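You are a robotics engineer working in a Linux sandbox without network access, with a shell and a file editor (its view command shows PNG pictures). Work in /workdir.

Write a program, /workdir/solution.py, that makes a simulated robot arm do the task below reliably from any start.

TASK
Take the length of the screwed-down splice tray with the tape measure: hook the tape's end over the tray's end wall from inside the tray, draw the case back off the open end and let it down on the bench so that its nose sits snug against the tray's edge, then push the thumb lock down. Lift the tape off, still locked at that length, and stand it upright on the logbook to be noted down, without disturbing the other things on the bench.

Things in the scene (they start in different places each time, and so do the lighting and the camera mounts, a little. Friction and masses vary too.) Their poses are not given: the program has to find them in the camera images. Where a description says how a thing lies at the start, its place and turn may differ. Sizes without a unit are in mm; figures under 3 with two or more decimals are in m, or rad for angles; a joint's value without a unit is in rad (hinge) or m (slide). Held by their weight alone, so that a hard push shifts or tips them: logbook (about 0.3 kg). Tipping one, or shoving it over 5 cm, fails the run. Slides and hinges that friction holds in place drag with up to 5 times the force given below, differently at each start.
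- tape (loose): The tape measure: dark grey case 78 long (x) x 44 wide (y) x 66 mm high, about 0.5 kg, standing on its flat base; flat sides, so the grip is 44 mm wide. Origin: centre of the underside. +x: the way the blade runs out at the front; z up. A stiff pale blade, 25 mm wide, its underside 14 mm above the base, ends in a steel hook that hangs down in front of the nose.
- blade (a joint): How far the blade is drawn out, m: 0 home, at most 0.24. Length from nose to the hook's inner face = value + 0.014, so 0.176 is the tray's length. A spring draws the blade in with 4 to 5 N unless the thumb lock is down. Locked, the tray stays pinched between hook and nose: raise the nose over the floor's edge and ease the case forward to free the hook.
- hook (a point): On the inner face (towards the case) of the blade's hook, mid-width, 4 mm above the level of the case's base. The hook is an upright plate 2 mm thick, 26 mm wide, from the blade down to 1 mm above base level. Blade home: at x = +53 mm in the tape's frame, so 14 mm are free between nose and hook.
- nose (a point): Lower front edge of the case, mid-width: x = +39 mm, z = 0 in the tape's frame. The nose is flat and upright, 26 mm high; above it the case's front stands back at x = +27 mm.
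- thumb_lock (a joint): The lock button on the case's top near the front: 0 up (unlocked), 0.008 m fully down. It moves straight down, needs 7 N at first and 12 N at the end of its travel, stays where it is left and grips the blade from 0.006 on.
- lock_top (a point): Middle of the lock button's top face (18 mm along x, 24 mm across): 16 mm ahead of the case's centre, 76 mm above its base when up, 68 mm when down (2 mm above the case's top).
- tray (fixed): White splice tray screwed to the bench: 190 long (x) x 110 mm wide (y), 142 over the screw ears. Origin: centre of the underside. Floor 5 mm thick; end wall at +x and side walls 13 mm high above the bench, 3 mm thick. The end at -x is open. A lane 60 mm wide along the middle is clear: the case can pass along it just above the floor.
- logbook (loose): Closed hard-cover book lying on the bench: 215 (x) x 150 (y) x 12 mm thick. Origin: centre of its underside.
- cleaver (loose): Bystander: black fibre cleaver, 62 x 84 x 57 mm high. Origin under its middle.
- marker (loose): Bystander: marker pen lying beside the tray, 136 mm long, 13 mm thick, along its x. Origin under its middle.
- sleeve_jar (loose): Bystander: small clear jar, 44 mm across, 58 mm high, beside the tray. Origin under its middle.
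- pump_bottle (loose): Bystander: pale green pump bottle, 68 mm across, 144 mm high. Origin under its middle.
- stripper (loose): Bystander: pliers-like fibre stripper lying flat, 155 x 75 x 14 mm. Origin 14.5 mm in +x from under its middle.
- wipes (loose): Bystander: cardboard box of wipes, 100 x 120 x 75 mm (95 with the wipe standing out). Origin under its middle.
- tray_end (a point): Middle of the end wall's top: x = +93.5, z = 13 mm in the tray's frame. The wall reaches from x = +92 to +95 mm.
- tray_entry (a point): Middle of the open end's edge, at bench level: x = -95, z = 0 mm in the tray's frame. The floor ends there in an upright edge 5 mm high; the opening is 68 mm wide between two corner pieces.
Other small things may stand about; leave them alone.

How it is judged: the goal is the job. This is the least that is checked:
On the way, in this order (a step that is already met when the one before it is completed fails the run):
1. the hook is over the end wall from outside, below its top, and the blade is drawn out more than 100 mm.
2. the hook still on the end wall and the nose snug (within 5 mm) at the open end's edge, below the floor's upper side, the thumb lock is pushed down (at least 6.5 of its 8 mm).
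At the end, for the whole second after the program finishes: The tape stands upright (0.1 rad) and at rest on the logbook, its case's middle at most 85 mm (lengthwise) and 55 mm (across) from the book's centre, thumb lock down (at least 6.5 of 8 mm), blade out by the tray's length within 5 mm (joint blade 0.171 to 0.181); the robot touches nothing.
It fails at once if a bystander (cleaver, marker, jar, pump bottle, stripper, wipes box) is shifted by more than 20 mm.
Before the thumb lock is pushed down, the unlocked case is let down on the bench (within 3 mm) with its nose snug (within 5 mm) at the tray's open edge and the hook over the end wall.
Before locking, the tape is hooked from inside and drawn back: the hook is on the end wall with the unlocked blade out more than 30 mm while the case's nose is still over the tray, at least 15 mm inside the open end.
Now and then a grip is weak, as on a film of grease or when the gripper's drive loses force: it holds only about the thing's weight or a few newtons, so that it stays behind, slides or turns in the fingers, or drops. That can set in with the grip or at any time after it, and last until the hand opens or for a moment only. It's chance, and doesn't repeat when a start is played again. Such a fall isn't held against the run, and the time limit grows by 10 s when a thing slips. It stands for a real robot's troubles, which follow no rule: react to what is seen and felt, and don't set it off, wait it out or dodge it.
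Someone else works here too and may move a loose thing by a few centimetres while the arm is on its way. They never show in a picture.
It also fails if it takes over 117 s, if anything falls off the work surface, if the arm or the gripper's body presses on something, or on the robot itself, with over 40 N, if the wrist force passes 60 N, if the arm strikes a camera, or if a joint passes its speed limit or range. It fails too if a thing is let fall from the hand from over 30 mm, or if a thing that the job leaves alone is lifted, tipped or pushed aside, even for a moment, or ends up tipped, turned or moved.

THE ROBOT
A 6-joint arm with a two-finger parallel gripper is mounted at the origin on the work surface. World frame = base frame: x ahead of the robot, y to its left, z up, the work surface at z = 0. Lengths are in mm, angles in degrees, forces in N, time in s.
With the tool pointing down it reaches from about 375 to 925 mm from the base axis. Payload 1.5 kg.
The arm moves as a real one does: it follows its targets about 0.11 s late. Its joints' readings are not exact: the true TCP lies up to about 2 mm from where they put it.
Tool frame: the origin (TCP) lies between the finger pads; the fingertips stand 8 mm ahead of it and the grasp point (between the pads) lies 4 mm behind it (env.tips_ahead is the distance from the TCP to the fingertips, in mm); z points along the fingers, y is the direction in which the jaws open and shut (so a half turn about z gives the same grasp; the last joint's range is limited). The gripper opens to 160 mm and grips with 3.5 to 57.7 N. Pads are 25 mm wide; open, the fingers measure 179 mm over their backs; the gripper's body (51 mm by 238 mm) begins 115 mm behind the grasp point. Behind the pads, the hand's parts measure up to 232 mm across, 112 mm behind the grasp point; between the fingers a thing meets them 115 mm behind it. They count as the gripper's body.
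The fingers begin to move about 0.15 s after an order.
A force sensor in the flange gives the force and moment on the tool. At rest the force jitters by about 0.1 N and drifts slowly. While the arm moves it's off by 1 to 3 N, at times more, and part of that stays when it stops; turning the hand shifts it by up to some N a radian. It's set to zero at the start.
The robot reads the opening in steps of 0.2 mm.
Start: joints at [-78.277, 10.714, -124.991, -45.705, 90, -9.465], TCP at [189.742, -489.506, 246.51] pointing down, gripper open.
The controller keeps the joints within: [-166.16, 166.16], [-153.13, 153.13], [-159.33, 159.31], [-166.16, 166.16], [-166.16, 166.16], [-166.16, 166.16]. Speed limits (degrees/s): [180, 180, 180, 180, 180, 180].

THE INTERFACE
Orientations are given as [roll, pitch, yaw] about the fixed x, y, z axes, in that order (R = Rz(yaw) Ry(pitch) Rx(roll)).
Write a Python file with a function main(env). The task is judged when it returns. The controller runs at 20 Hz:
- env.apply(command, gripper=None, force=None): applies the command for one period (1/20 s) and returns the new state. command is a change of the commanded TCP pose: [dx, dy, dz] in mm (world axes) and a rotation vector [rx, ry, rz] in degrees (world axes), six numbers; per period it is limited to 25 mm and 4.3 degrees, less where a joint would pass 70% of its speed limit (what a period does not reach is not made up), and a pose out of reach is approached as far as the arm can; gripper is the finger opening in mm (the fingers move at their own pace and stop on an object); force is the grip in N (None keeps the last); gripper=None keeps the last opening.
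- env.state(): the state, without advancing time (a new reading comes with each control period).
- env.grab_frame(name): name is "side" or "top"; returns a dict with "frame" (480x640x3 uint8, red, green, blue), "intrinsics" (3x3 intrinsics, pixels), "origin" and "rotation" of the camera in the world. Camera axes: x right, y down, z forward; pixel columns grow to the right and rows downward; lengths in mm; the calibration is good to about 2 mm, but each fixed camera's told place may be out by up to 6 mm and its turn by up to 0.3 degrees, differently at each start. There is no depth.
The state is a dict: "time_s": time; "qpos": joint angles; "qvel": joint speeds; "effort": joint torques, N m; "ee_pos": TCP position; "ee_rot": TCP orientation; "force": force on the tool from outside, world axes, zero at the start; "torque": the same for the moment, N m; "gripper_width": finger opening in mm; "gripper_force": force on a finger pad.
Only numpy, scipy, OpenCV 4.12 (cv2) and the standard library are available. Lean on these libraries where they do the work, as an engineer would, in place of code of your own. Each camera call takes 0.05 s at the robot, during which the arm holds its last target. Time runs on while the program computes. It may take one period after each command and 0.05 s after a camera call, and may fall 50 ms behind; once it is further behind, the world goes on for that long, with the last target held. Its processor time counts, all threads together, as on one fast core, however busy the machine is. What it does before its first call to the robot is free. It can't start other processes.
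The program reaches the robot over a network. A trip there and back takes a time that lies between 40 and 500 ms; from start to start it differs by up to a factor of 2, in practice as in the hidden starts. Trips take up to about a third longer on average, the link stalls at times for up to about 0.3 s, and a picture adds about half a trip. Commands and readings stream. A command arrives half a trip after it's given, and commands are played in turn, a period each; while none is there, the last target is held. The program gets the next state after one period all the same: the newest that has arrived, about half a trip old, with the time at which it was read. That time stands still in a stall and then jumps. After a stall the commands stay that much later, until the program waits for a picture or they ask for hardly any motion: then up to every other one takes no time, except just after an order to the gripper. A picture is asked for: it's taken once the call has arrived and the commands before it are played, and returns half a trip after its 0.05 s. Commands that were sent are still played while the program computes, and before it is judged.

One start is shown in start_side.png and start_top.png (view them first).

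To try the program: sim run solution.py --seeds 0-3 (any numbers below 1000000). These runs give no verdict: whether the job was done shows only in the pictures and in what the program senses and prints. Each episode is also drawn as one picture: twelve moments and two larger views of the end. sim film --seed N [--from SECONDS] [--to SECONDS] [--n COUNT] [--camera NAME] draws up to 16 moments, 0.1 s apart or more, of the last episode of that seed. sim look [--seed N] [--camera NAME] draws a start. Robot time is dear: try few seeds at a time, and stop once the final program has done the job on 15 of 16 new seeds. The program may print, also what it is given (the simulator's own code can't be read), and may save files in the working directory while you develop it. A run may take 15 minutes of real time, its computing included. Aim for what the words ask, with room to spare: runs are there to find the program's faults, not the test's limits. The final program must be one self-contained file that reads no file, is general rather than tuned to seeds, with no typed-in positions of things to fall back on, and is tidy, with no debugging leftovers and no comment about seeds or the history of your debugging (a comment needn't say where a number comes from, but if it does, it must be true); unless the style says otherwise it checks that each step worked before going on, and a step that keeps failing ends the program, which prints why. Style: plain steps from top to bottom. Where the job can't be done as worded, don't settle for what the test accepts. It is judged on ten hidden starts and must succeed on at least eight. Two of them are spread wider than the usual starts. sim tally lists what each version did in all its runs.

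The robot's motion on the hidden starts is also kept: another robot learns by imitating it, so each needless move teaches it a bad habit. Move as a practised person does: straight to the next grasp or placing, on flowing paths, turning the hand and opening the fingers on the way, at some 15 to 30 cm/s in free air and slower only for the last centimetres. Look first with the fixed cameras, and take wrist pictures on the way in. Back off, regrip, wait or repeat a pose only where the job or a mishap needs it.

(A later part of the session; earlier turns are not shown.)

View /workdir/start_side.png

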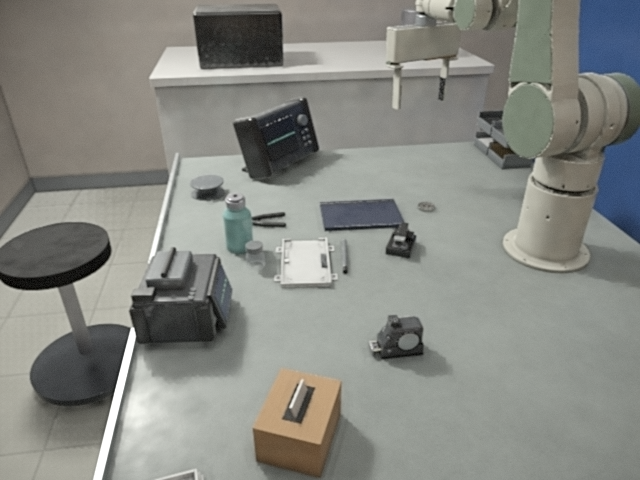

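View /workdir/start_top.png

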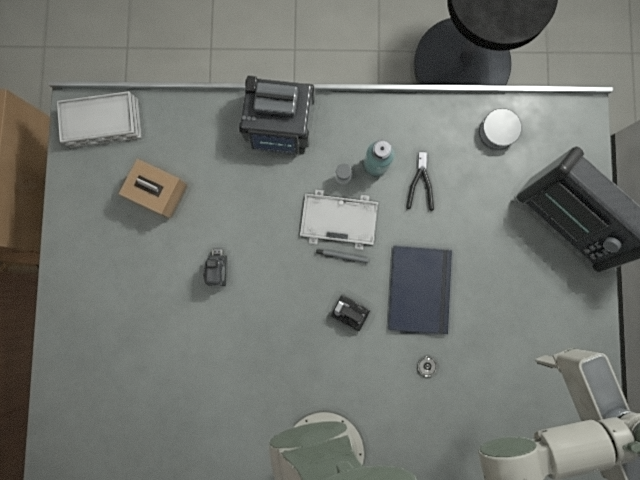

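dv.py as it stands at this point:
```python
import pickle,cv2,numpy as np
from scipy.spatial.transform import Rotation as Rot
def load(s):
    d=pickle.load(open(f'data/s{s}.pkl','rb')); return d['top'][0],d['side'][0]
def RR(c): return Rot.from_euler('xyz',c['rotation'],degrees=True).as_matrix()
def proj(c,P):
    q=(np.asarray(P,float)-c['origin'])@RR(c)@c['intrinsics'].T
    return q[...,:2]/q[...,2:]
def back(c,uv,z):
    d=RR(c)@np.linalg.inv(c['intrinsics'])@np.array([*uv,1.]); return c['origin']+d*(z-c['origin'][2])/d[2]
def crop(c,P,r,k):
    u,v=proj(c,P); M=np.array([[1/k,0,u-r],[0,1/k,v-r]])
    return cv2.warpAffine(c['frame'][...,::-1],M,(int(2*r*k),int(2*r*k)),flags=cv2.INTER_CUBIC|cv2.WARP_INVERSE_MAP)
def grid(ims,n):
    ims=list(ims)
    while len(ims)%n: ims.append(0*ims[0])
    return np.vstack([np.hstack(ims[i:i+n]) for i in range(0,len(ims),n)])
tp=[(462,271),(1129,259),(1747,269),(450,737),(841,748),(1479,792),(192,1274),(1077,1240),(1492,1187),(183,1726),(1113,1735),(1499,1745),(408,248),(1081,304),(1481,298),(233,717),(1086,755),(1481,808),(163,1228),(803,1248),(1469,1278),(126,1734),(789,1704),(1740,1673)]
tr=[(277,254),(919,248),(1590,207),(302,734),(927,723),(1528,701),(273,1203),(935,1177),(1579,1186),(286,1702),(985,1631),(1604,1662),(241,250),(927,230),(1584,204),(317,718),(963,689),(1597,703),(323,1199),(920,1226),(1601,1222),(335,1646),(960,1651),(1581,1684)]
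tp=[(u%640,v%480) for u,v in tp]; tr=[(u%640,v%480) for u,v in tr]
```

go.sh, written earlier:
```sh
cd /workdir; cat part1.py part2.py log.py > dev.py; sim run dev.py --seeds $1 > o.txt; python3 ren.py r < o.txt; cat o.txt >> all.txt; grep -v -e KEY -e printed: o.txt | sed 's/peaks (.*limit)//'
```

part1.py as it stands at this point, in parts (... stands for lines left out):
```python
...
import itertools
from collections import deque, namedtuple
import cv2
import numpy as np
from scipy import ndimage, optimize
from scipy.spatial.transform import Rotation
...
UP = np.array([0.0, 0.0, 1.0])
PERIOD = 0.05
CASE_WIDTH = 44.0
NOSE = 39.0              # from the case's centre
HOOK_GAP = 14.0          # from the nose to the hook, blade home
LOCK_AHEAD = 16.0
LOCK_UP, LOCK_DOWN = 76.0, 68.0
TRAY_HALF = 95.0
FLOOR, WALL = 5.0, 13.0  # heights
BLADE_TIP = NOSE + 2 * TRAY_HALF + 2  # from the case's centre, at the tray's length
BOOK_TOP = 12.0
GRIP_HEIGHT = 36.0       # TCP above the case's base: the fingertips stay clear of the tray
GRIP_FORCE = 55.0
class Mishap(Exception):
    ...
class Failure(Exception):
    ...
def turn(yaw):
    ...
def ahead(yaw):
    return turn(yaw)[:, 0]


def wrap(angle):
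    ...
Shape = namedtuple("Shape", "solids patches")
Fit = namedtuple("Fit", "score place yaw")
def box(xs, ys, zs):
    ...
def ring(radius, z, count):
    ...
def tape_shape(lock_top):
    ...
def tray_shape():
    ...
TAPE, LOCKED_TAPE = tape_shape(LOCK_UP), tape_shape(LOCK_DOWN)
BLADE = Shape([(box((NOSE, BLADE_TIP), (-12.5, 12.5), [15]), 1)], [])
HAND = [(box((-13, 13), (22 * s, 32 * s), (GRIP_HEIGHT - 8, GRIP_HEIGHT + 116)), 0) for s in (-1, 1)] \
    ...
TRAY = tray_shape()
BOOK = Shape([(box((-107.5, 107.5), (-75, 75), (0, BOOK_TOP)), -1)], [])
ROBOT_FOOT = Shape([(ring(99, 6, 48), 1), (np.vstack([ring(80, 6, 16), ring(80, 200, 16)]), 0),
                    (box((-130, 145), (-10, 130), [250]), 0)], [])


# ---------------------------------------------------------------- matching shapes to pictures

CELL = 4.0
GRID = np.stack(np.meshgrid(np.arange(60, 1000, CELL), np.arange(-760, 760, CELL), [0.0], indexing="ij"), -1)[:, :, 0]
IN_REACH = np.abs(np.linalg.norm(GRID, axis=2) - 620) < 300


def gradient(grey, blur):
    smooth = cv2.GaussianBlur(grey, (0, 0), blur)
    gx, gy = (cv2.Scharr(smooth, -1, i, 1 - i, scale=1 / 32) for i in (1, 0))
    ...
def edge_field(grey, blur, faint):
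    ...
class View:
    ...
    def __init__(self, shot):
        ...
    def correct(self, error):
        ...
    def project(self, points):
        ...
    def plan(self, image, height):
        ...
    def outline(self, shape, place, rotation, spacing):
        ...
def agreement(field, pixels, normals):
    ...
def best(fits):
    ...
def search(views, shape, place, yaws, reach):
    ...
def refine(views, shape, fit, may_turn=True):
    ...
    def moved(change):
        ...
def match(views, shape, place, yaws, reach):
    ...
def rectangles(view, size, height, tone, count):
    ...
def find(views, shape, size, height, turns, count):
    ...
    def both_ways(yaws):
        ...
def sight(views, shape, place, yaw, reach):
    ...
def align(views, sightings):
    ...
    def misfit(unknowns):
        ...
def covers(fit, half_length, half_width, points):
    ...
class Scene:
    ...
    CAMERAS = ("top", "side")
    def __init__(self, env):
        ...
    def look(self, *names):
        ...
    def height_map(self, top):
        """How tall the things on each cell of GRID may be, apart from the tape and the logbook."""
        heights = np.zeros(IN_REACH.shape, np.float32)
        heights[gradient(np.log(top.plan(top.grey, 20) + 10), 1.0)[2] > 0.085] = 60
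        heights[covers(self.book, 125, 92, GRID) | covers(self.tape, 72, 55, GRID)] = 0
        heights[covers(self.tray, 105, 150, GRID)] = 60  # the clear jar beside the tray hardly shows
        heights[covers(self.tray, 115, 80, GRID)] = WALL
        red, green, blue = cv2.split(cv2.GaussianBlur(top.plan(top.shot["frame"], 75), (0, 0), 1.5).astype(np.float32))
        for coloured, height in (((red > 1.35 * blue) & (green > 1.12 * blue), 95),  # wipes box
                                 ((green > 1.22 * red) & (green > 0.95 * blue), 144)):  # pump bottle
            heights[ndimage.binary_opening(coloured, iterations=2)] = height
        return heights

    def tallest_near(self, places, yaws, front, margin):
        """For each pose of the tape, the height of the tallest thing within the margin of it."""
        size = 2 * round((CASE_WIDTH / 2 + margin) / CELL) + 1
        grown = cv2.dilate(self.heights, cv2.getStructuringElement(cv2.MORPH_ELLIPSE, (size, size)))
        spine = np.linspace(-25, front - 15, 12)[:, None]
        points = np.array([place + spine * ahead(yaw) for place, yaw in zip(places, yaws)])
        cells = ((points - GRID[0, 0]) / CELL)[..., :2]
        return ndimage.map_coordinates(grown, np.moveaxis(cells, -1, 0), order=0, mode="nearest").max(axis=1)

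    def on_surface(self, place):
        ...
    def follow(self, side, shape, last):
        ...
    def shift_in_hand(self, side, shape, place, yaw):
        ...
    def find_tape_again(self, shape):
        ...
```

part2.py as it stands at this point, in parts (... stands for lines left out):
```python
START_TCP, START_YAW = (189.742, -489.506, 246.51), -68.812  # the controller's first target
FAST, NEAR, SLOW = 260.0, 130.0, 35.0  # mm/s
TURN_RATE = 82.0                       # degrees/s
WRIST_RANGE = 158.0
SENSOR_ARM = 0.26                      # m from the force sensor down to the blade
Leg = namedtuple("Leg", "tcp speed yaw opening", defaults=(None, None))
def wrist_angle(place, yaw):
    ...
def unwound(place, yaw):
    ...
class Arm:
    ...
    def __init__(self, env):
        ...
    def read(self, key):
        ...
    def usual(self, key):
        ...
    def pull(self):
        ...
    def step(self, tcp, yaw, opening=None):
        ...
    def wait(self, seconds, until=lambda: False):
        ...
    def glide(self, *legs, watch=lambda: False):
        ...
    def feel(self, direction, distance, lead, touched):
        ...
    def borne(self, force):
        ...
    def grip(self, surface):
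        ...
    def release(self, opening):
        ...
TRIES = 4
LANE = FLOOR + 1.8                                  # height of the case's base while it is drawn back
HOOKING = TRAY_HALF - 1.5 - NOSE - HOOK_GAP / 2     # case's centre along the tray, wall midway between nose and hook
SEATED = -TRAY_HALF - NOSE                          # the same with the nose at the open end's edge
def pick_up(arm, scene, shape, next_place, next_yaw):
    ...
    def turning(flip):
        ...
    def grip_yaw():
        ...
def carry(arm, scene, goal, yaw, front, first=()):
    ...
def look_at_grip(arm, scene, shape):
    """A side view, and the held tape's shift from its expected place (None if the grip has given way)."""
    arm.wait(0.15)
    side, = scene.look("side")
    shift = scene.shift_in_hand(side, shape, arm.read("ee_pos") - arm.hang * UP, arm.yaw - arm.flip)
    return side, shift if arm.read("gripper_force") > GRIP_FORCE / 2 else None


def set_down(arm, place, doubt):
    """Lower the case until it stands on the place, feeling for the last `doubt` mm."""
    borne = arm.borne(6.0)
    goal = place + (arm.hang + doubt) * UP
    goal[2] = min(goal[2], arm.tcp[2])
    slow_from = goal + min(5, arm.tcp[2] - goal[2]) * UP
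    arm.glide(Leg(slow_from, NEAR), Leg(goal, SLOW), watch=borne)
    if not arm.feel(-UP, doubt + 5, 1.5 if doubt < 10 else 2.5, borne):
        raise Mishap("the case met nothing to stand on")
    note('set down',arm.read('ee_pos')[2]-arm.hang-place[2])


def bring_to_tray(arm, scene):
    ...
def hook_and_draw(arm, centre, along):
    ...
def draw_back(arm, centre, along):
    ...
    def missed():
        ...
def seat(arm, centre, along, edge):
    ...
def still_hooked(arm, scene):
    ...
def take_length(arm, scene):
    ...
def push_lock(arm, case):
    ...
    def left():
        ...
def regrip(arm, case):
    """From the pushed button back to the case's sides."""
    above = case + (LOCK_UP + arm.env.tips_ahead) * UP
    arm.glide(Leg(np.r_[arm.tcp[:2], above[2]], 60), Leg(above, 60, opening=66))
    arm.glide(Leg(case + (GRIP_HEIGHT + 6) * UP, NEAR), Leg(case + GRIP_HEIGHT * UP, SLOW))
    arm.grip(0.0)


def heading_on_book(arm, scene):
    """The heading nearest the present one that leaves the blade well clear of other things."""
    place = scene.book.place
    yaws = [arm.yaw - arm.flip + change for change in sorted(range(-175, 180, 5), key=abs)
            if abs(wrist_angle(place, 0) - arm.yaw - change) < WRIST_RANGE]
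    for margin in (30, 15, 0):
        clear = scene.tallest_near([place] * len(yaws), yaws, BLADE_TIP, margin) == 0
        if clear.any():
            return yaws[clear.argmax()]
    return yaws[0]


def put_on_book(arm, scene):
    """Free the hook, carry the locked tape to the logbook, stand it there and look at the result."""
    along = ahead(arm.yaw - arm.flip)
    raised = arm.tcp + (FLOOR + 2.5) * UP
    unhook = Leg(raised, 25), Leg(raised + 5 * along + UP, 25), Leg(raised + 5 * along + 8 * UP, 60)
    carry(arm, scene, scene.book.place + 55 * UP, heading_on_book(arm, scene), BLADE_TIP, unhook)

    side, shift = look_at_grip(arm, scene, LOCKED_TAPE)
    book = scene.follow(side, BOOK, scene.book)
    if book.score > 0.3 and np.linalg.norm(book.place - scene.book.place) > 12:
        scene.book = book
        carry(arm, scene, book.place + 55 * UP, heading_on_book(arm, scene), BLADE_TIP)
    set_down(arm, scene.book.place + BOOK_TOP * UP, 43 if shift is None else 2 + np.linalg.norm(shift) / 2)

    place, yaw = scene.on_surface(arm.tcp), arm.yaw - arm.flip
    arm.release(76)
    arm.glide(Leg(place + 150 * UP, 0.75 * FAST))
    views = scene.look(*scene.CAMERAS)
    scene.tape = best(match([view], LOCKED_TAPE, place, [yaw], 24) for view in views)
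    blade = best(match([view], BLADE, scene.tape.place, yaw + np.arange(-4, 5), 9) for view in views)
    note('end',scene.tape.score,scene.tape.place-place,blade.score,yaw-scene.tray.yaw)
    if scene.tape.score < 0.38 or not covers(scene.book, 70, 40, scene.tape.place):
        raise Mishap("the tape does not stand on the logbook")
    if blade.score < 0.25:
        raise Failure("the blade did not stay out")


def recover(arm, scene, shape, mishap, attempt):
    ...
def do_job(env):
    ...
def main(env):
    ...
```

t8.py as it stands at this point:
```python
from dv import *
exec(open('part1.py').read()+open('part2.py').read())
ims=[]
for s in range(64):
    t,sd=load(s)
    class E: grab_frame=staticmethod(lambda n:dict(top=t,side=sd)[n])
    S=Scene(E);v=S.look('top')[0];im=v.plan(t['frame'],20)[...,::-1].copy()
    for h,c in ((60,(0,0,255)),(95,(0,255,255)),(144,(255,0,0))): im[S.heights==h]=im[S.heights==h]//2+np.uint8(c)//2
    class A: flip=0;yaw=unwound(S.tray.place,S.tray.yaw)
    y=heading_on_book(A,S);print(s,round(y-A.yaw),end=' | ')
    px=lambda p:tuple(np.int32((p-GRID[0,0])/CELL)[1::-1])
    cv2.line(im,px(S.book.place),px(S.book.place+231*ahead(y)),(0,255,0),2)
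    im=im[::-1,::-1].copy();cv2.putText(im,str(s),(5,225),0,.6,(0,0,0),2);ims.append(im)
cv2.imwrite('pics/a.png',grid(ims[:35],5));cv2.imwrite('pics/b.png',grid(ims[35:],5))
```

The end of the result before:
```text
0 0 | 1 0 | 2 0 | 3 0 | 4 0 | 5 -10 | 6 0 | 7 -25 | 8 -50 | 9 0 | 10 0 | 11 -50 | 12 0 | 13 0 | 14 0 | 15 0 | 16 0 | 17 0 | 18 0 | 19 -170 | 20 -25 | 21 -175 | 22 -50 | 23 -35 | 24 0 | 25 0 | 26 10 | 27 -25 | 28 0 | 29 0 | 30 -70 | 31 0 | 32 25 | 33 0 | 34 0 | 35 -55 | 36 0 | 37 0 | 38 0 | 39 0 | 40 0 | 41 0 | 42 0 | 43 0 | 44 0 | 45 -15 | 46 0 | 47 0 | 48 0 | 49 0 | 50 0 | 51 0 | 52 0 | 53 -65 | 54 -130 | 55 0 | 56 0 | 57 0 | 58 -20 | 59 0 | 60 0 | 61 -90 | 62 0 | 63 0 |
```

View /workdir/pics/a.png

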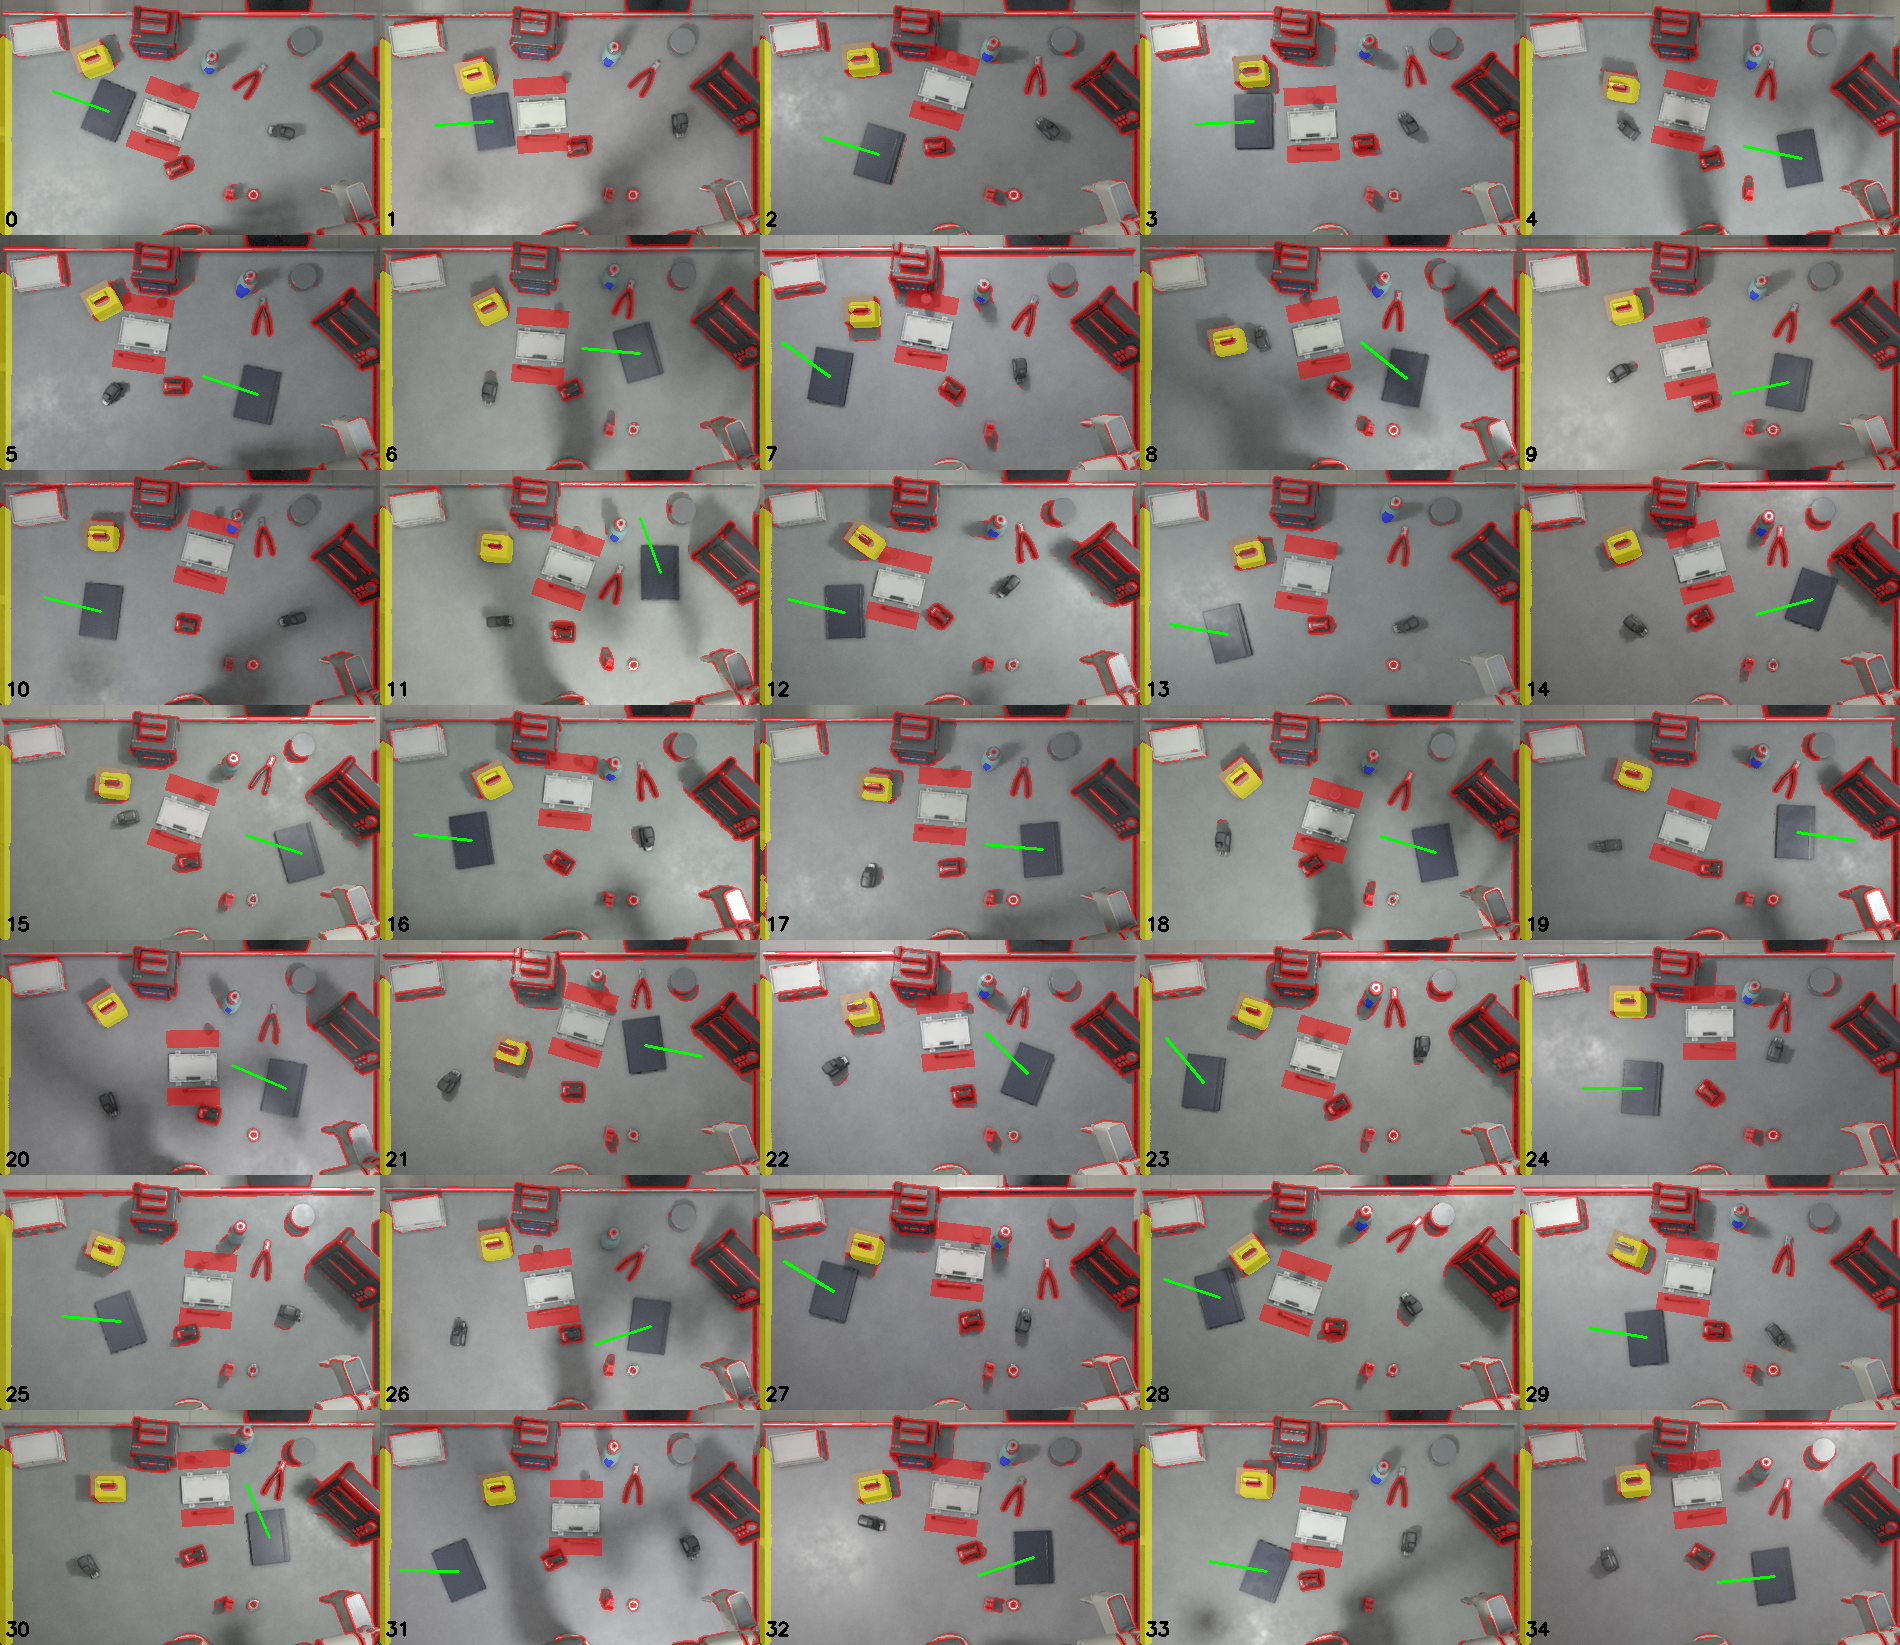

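```bash
cd /workdir; python3 - <<'E'
s=open('part1.py').read()
s=s.replace("np.arange(-760, 760, CELL)","np.arange(-680, 680, CELL)")
s=s.replace('order=0, mode="nearest")','order=0)')
a=s.index("        red, green, blue ="); b=s.index("        return heights")
s=s[:a]+'''        colour = cv2.GaussianBlur(top.plan(top.shot["frame"], 75).astype(np.float32), (0, 0), 1.5)
        red, green, blue = cv2.split(colour / np.median(colour, axis=(0, 1)))
        wipes_box = (red > 1.35 * blue) & (green > 1.12 * blue)
        pump_bottle = (green > 1.13 * red) & (green > 0.92 * blue)
        for cells, height in ((wipes_box, 95), (pump_bottle, 144)):
            heights[ndimage.binary_dilation(ndimage.binary_erosion(cells, iterations=2), iterations=3)] = height
'''+s[b:]
a=s.index("        spine = "); b=s.index("        cells = ((points")
s=s[:a]+'''        spine = np.linspace(-25, front - 15, 12)[:, None]
        points = np.asarray(places)[:, None] + spine * ahead(yaws)[:, None]
'''+s[b:]
s=s.replace("return turn(yaw)[:, 0]","return turn(yaw)[..., 0]")
open('part1.py','w').write(s)
s=open('part2.py').read()
a=s.index("def heading_on_book"); b=s.index("def put_on_book")
s=s[:a]+'''def pose_on_book(arm, scene):
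    """A place near the logbook's middle and a heading near the present one that leave the blade in the clear."""
    options = box((-36, -18, 0, 18, 36), (-18, 0, 18), range(-150, 151, 5))
    places = scene.book.place + (options * [1, 1, 0]) @ turn(scene.book.yaw).T
    yaws = arm.yaw - arm.flip + options[:, 2]
    cost = np.abs(options) @ [0.4, 0.8, 1.0]
    for margin, weight in ((35, 30), (20, 60), (5, 500)):
        tallest = scene.tallest_near(places, yaws, BLADE_TIP, margin)
        cost += weight * (tallest > WALL) + 20 * (tallest > 0)
    cost[np.abs(wrist_angle(scene.book.place, 0) - yaws - arm.flip) > WRIST_RANGE - 5] = np.inf
    return places[cost.argmin()] + BOOK_TOP * UP, yaws[cost.argmin()]


'''+s[b:]
s=s.replace("    carry(arm, scene, scene.book.place + 55 * UP, heading_on_book(arm, scene), BLADE_TIP, unhook)","    place, yaw = pose_on_book(arm, scene)\n    carry(arm, scene, place + 43 * UP, yaw, BLADE_TIP, unhook)")
s=s.replace("        carry(arm, scene, book.place + 55 * UP, heading_on_book(arm, scene), BLADE_TIP)","        place, yaw = pose_on_book(arm, scene)\n        arm.glide(Leg(np.r_[place[:2], arm.tcp[2]], NEAR, yaw + arm.flip))")
s=s.replace("set_down(arm, scene.book.place + BOOK_TOP * UP,","set_down(arm, place,")
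open('part2.py','w').write(s)
s=open('t8.py').read()
s=s.replace("y=heading_on_book","P,y=pose_on_book").replace("S.book.place","P")
open('t8.py','w').write(s)
E
python3 t8.py; time bash go.sh 1-4
```

View /workdir/pics/a.png

```text
0 0 | 1 0 | 2 0 | 3 0 | 4 0 | 5 -10 | 6 0 | 7 0 | 8 -50 | 9 0 | 10 0 | 11 -50 | 12 0 | 13 0 | 14 0 | 15 0 | 16 0 | 17 0 | 18 0 | 19 35 | 20 5 | 21 0 | 22 -55 | 23 0 | 24 0 | 25 0 | 26 0 | 27 0 | 28 0 | 29 0 | 30 15 | 31 0 | 32 20 | 33 0 | 34 0 | 35 -55 | 36 0 | 37 0 | 38 0 | 39 0 | 40 0 | 41 0 | 42 0 | 43 0 | 44 0 | 45 -15 | 46 0 | 47 0 | 48 0 | 49 0 | 50 0 | 51 0 | 52 0 | 53 -75 | 54 -5 | 55 0 | 56 0 | 57 0 | 58 -25 | 59 0 | 60 0 | 61 15 | 62 0 | 63 0 | seed 1: ran (39.97 s, 1.35 s of it while the program computed)
  : {'wrist_N': 22.47, 'joint_speed': 0.37}
      3.3 follow 0.68 [-0.3 -0.4  0. ] -0.97
      5.7 grip 43.56 54.94 [ 0.3 -0.9  0.8]
      5.7 carry 75.00 12 33 [  4.8 -86.2]
      9.0 in hand 0.47 [-5.4  2.1  0. ]
     11.3 lowered False 8.69
     13.2 caught 35.48 nominal 42; pull 5.40
     14.1 pull 5.48
     15.6 nose -5.75 0.77
     16.9 bench -0.04
     18.1 seated 0.42 [ 3.1 -1.5  0. ] -0.06
     20.6 lock 0.52 -2.21 [-9.5  1.7 16.5]
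     22.9 grip 43.56 55.00 [ 0.3 -0.4  0.5]
     22.9 carry 55.00 12 32 [-86.2 -86.2]
     25.6 in hand 0.34 [-1.1 -0.   0. ]
     25.6 follow 0.62 [-0.1 -0.1  0. ] 0.01
     34.2 set down 0.07
     35.5 end 0.36 [3.1 1.1 0. ] 0.79 -360.00
    Trying again: the tape does not stand on the logbook.
     35.5 MISHAP [512.4 309.1 162. ] 0.00
     37.4 found again Fit(score=0.3011847138404846, place=array([431.4, -28.3,   0. ]), yaw=np.float64(74.79914464906794))
    Stopped: the tape measure is not to be seen standing upright.
seed 2: ran (73.4 s, 2.2 s of it while the program computed)
  : {'wrist_N': 17.5, 'joint_speed': 0.43}; upsets: ['tape was moved 19 mm at 3.2 s']
      3.4 follow 0.60 [17.3 -7.7  0. ] 1.39
      3.4 MOVED? 0.51 [17.1 -8.7  0. ] -0.41
      6.7 grip 43.56 54.99 [0.  0.1 0.2]
      6.7 carry 45.00 12 32 [-136.4 -106.4]
      9.5 in hand 0.43 [1.  0.3 0. ]
     12.1 lowered False 8.45
     14.0 caught 42.72 nominal 42; pull 4.80
     15.1 pull 4.92
     16.2 nose -1.24 -1.97
     16.7 bench 1.52
     18.0 seated 0.51 [-7.3 -1.7  0. ] -0.80
    Trying again: the tape does not stand at the tray's edge.
     18.0 MISHAP [612.4 -95.7  91.7] 0.00
     20.1 found again Fit(score=0.5418633818626404, place=array([ 608.3, -111.6,    0. ]), yaw=np.float64(72.899842402152))
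     22.7 follow 0.60 [-0.1 -2.6  0. ] -0.39
     25.4 grip 43.56 54.95 [0.1 0.  0.2]
     26.4 carry 45.00 12 32 [-107.1 -106.4]
     27.9 in hand 0.44 [2.6 0.7 0. ]
     30.6 lowered False 8.38
    Trying again: the blade's pull was lost while drawing back.
     32.1 MISHAP [ 611.  -101.7   43. ] 54.93
     33.9 found again Fit(score=0.45925742387771606, place=array([ 610.5, -105.3,    0. ]), yaw=np.float64(73.14492619100916))
     36.5 follow 0.58 [ 0.1 -0.8  0. ] 0.35
     39.1 grip 43.56 54.89 [0.  0.1 0.2]
     40.1 carry 45.00 12 32 [-106.9 -106.4]
     41.6 in hand 0.46 [-0.9 -0.2  0. ]
     44.2 lowered False 8.55
     45.2 caught None nominal 42; pull 0.43
     48.1 lowered False 8.35
    Trying again: the blade's pull was lost while drawing back.
     49.2 MISHAP [635.6 -15.2  43. ] 54.89
     51.2 found again Fit(score=0.5949347615242004, place=array([635.4, -15.7,   5. ]), yaw=np.float64(434.10890251637915))
     54.0 follow 0.66 [-0.2 -1.7  0. ] 0.19
     56.7 grip 43.56 55.00 [ 0.  -0.1  0.3]
     57.6 carry 45.00 12 32 [-105.9 -106.4]
     58.7 in hand 0.44 [-7.5 -0.2  0. ]
     60.7 lowered True 12.87
     62.7 lowered True 12.68
     65.1 lowered False 8.12
     66.9 caught 32.68 nominal 42; pull 4.76
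     68.3 pull 5.53
     70.0 nose -9.03 0.29
     70.1 bench 1.90
     71.4 seated 0.50 [-6.3 -0.6  0. ] -0.95
    Stopped: the tape does not stand at the tray's edge (4 tries).
seed 3: ran (24.5 s, 1.43 s of it while the program computed)
  : {'wrist_N': 28.0, 'joint_speed': 0.46}; upsets: ['tape was moved 25 mm at 2.9 s']
      3.6 follow 0.67 [-13.   19.1   0. ] 0.12
      3.6 MOVED? 0.48 [-12.4  19.7   0. ] 1.77
      7.0 grip 43.56 54.70 [-0.2  0.6 -0. ]
      7.0 carry 75.00 7 32 [-147.5  -86.8]
      9.5 in hand 0.36 [16.7  2.3  0. ]
     19.7 set down -0.08
    Trying again: the tape shifted in the fingers.
     19.7 MISHAP [500.8  71.1  40.9] 54.72
     21.5 found again Fit(score=0.31676411628723145, place=array([ 415.1, -120.4,    0. ]), yaw=np.float64(185.6960729029119))
    Stopped: the tape measure is not to be seen standing upright.
seed 4: ran (40.82 s, 1.37 s of it while the program computed)
  : {'wrist_N': 16.29, 'joint_speed': 0.34}
      5.2 follow 0.68 [0.2 0.9 0. ] -0.11
      7.9 grip 43.56 55.00 [0.2 0.2 0.3]
      7.9 carry 110.00 4 32 [-129.6 -102.5]
      9.8 in hand 0.43 [4.9 2.8 0. ]
     12.1 lowered False 8.73
     14.0 caught 45.21 nominal 42; pull 4.68
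     15.0 pull 5.06
     16.7 nose 3.25 0.05
     17.0 bench 1.84
     18.3 seated 0.59 [ 2.3 -0.6  0. ] 2.22
     20.6 lock 0.54 -1.82 [-5.3  3.5 12. ]
     22.9 grip 43.56 55.00 [ 0.3 -0.2  0.5]
     22.9 carry 75.00 12 32 [-102.5 -102.5]
     25.9 in hand 0.49 [12.6  2.5  0. ]
     25.9 follow 0.60 [2.2 3.6 0. ] 0.66
     34.8 set down 0.04
     36.0 end 0.38 [ 2.6 10.2  0. ] 0.84 -360.00
    Trying again: the tape does not stand on the logbook.
     36.0 MISHAP [ 364.6 -365.3  162. ] 0.00
     37.9 found again Fit(score=0.24982768297195435, place=array([735.7, 378.8,   0. ]), yaw=np.float64(261.1124542050523))
    Stopped: the tape measure is not to be seen standing upright.
seed 1 drawn, picture: /workdir/pics/film_70_1.png
seed 2 drawn, picture: /workdir/pics/film_70_2.png
seed 3 drawn, picture: /workdir/pics/film_70_3.png
seed 4 drawn, picture: /workdir/pics/film_70_4.png
4 run

real	1m39.454s
user	0m0.064s
sys	0m0.021s
```

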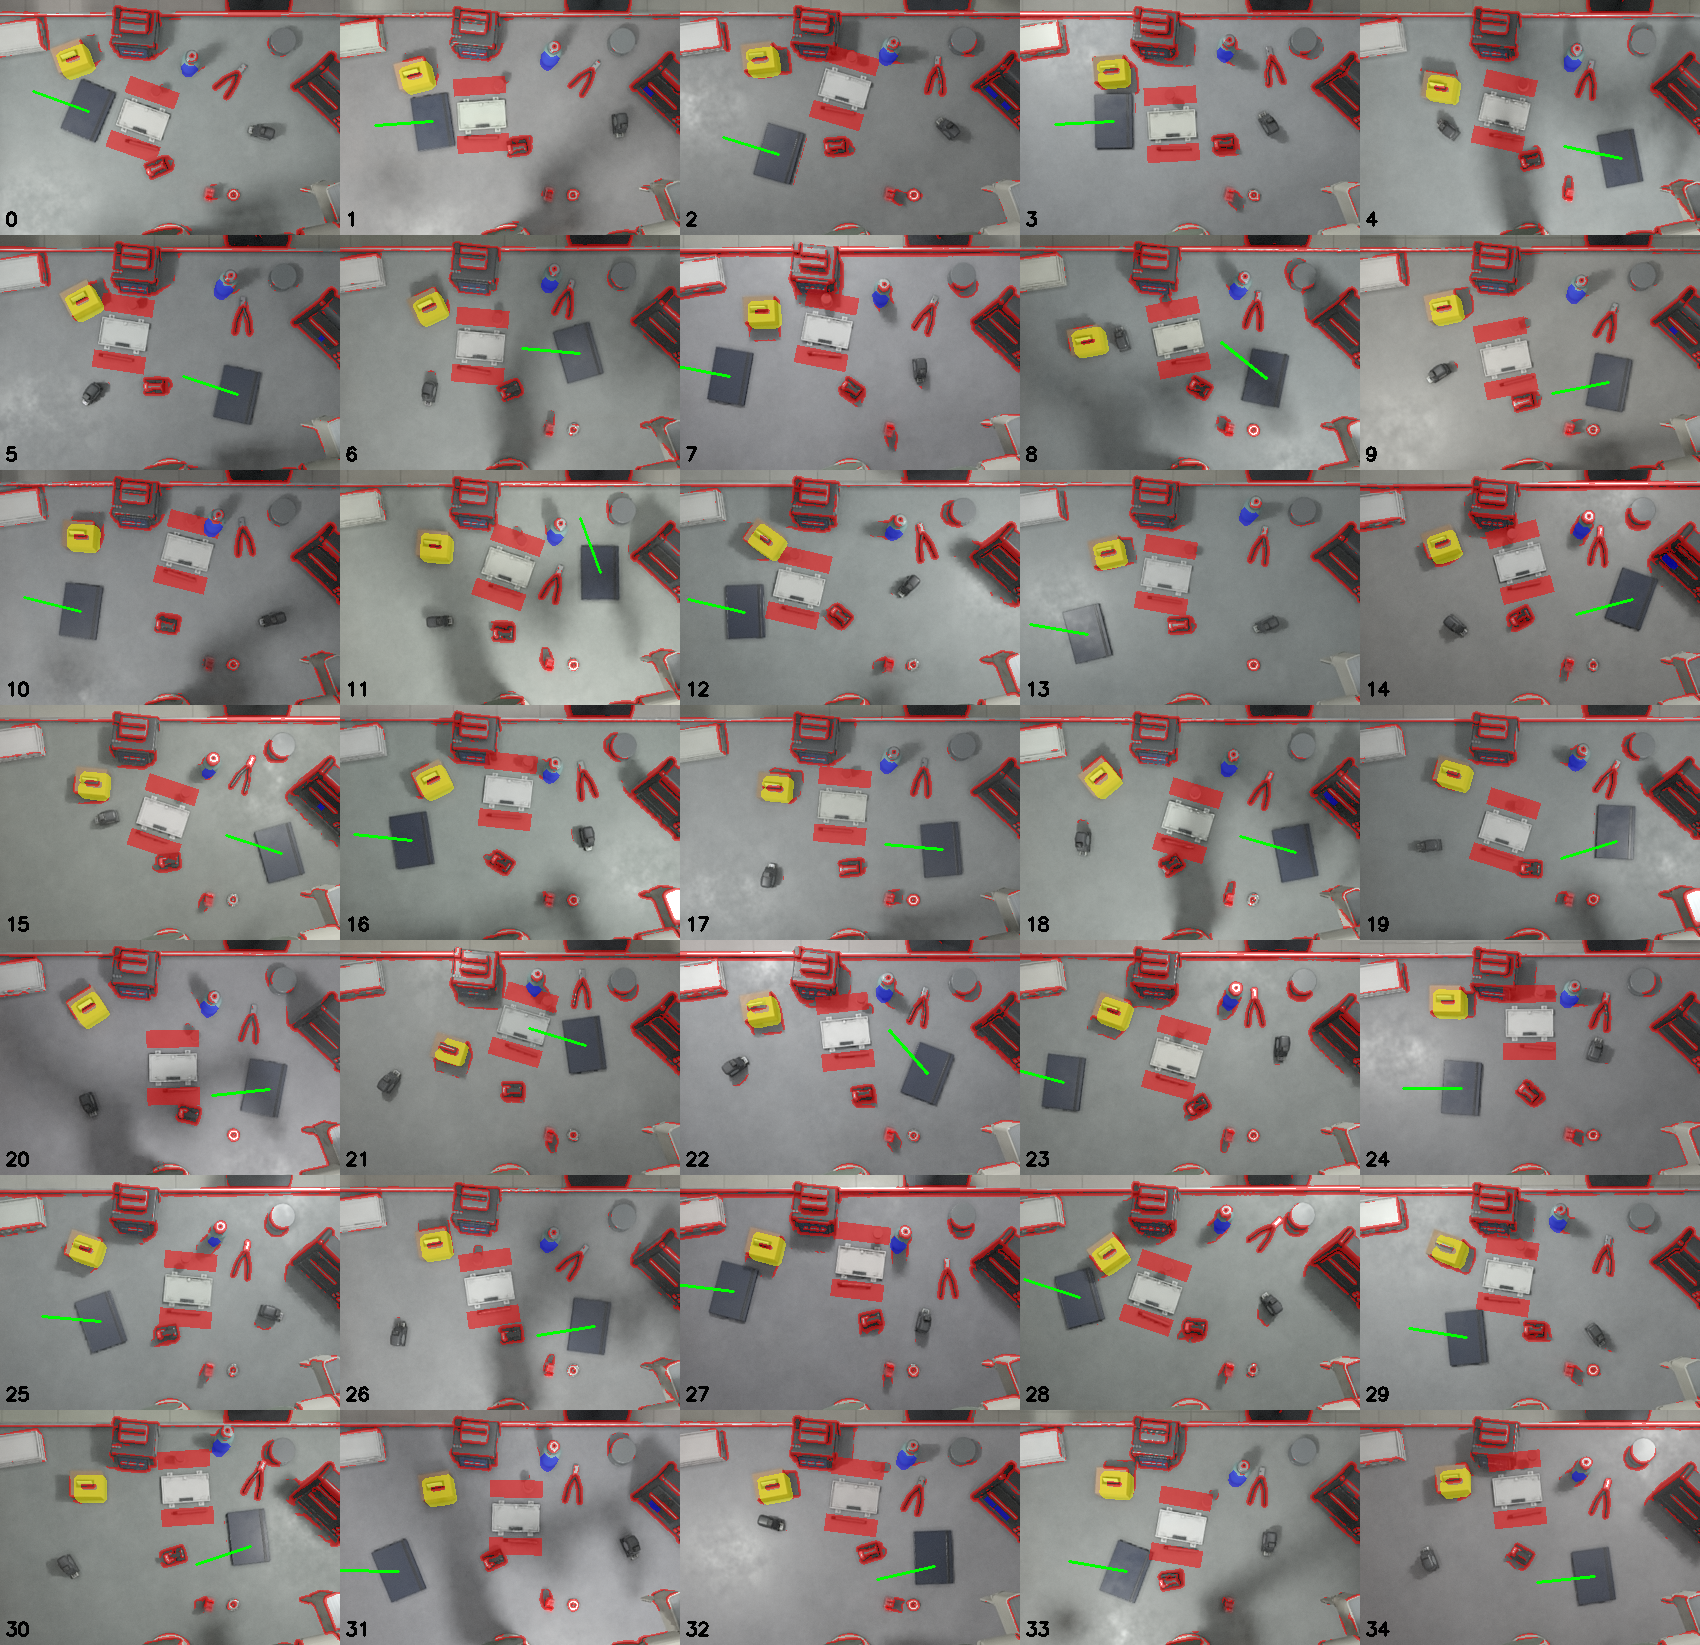

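```bash
cd /workdir; cat > rp.py <<'E'
from dv import *
def note(*a): pass
exec(open('part1.py').read()+open('part2.py').read())
np.set_printoptions(precision=1,suppress=True,linewidth=200)
def run(s):
    L=pickle.load(open(f'data/r{s}.pkl','rb'));sh=L['shots']
    class E: grab_frame=staticmethod(lambda n:sh[n=='side'][1])
    S=Scene(E)
    return L,S,[(n,View(f).correct(S.errors[int(n=='side')]),st,c) for n,f,st,c in sh]
def cr(v,P,r,k,shape=None,yaw=0):
    u,w=v.project(P+30*UP); M=np.array([[1/k,0,u-r],[0,1/k,w-r]])
    im=cv2.warpAffine(v.shot['frame'][...,::-1],M,(int(2*r*k),)*2,flags=cv2.INTER_CUBIC|cv2.WARP_INVERSE_MAP)
    if shape:
        for p in (v.project(v.outline(shape,P,turn(yaw),2)[0]@turn(yaw).T+P)-[u,w]+r)*k: cv2.circle(im,tuple(np.round(p).astype(int)),1,(0,0,255),-1)
    return im
E
python3 - <<'E'
from rp import *
ims=[]
for s in (1,2,3,4):
    L,S,V=run(s)
    for i,(n,v,st,c) in enumerate(V):
        if i<3 or (s==2 and i>14):continue
        P=st['ee_pos']-36*UP if 40<st['gripper_width']<45 else S.on_surface(st['ee_pos'])
        if c[2]>250: P=last
        elif 85<c[2]<95 and st['gripper_width']>45: P=S.tray.place+SEATED*ahead(S.tray.yaw)
        last=P
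        if 125<c[2]<140: continue
        im=cr(v,P,45,3.5,TAPE,S.tray.yaw);cv2.putText(im,f'{s}/{i} {n}',(3,15),0,.6,(0,255,255),2);ims.append(im)
        if 40<st['gripper_width']<45: print(s,i,st['ee_pos']-c[:3])
cv2.imwrite('pics/a.png',grid(ims,6))
E
```

View /workdir/pics/a.png

```text
1 3 [ 0.  -0.3  0.7]
1 5 [-0.4 -0.3 -0.1]
2 4 [-0.4 -0.6 -0.3]
2 9 [-0.3 -0.4 -0. ]
2 13 [-0.3 -0.5 -0. ]
3 4 [ 0.1 -0.4  0.5]
4 3 [0.  0.7 0.8]
4 5 [0.5 0.6 0.5]
```

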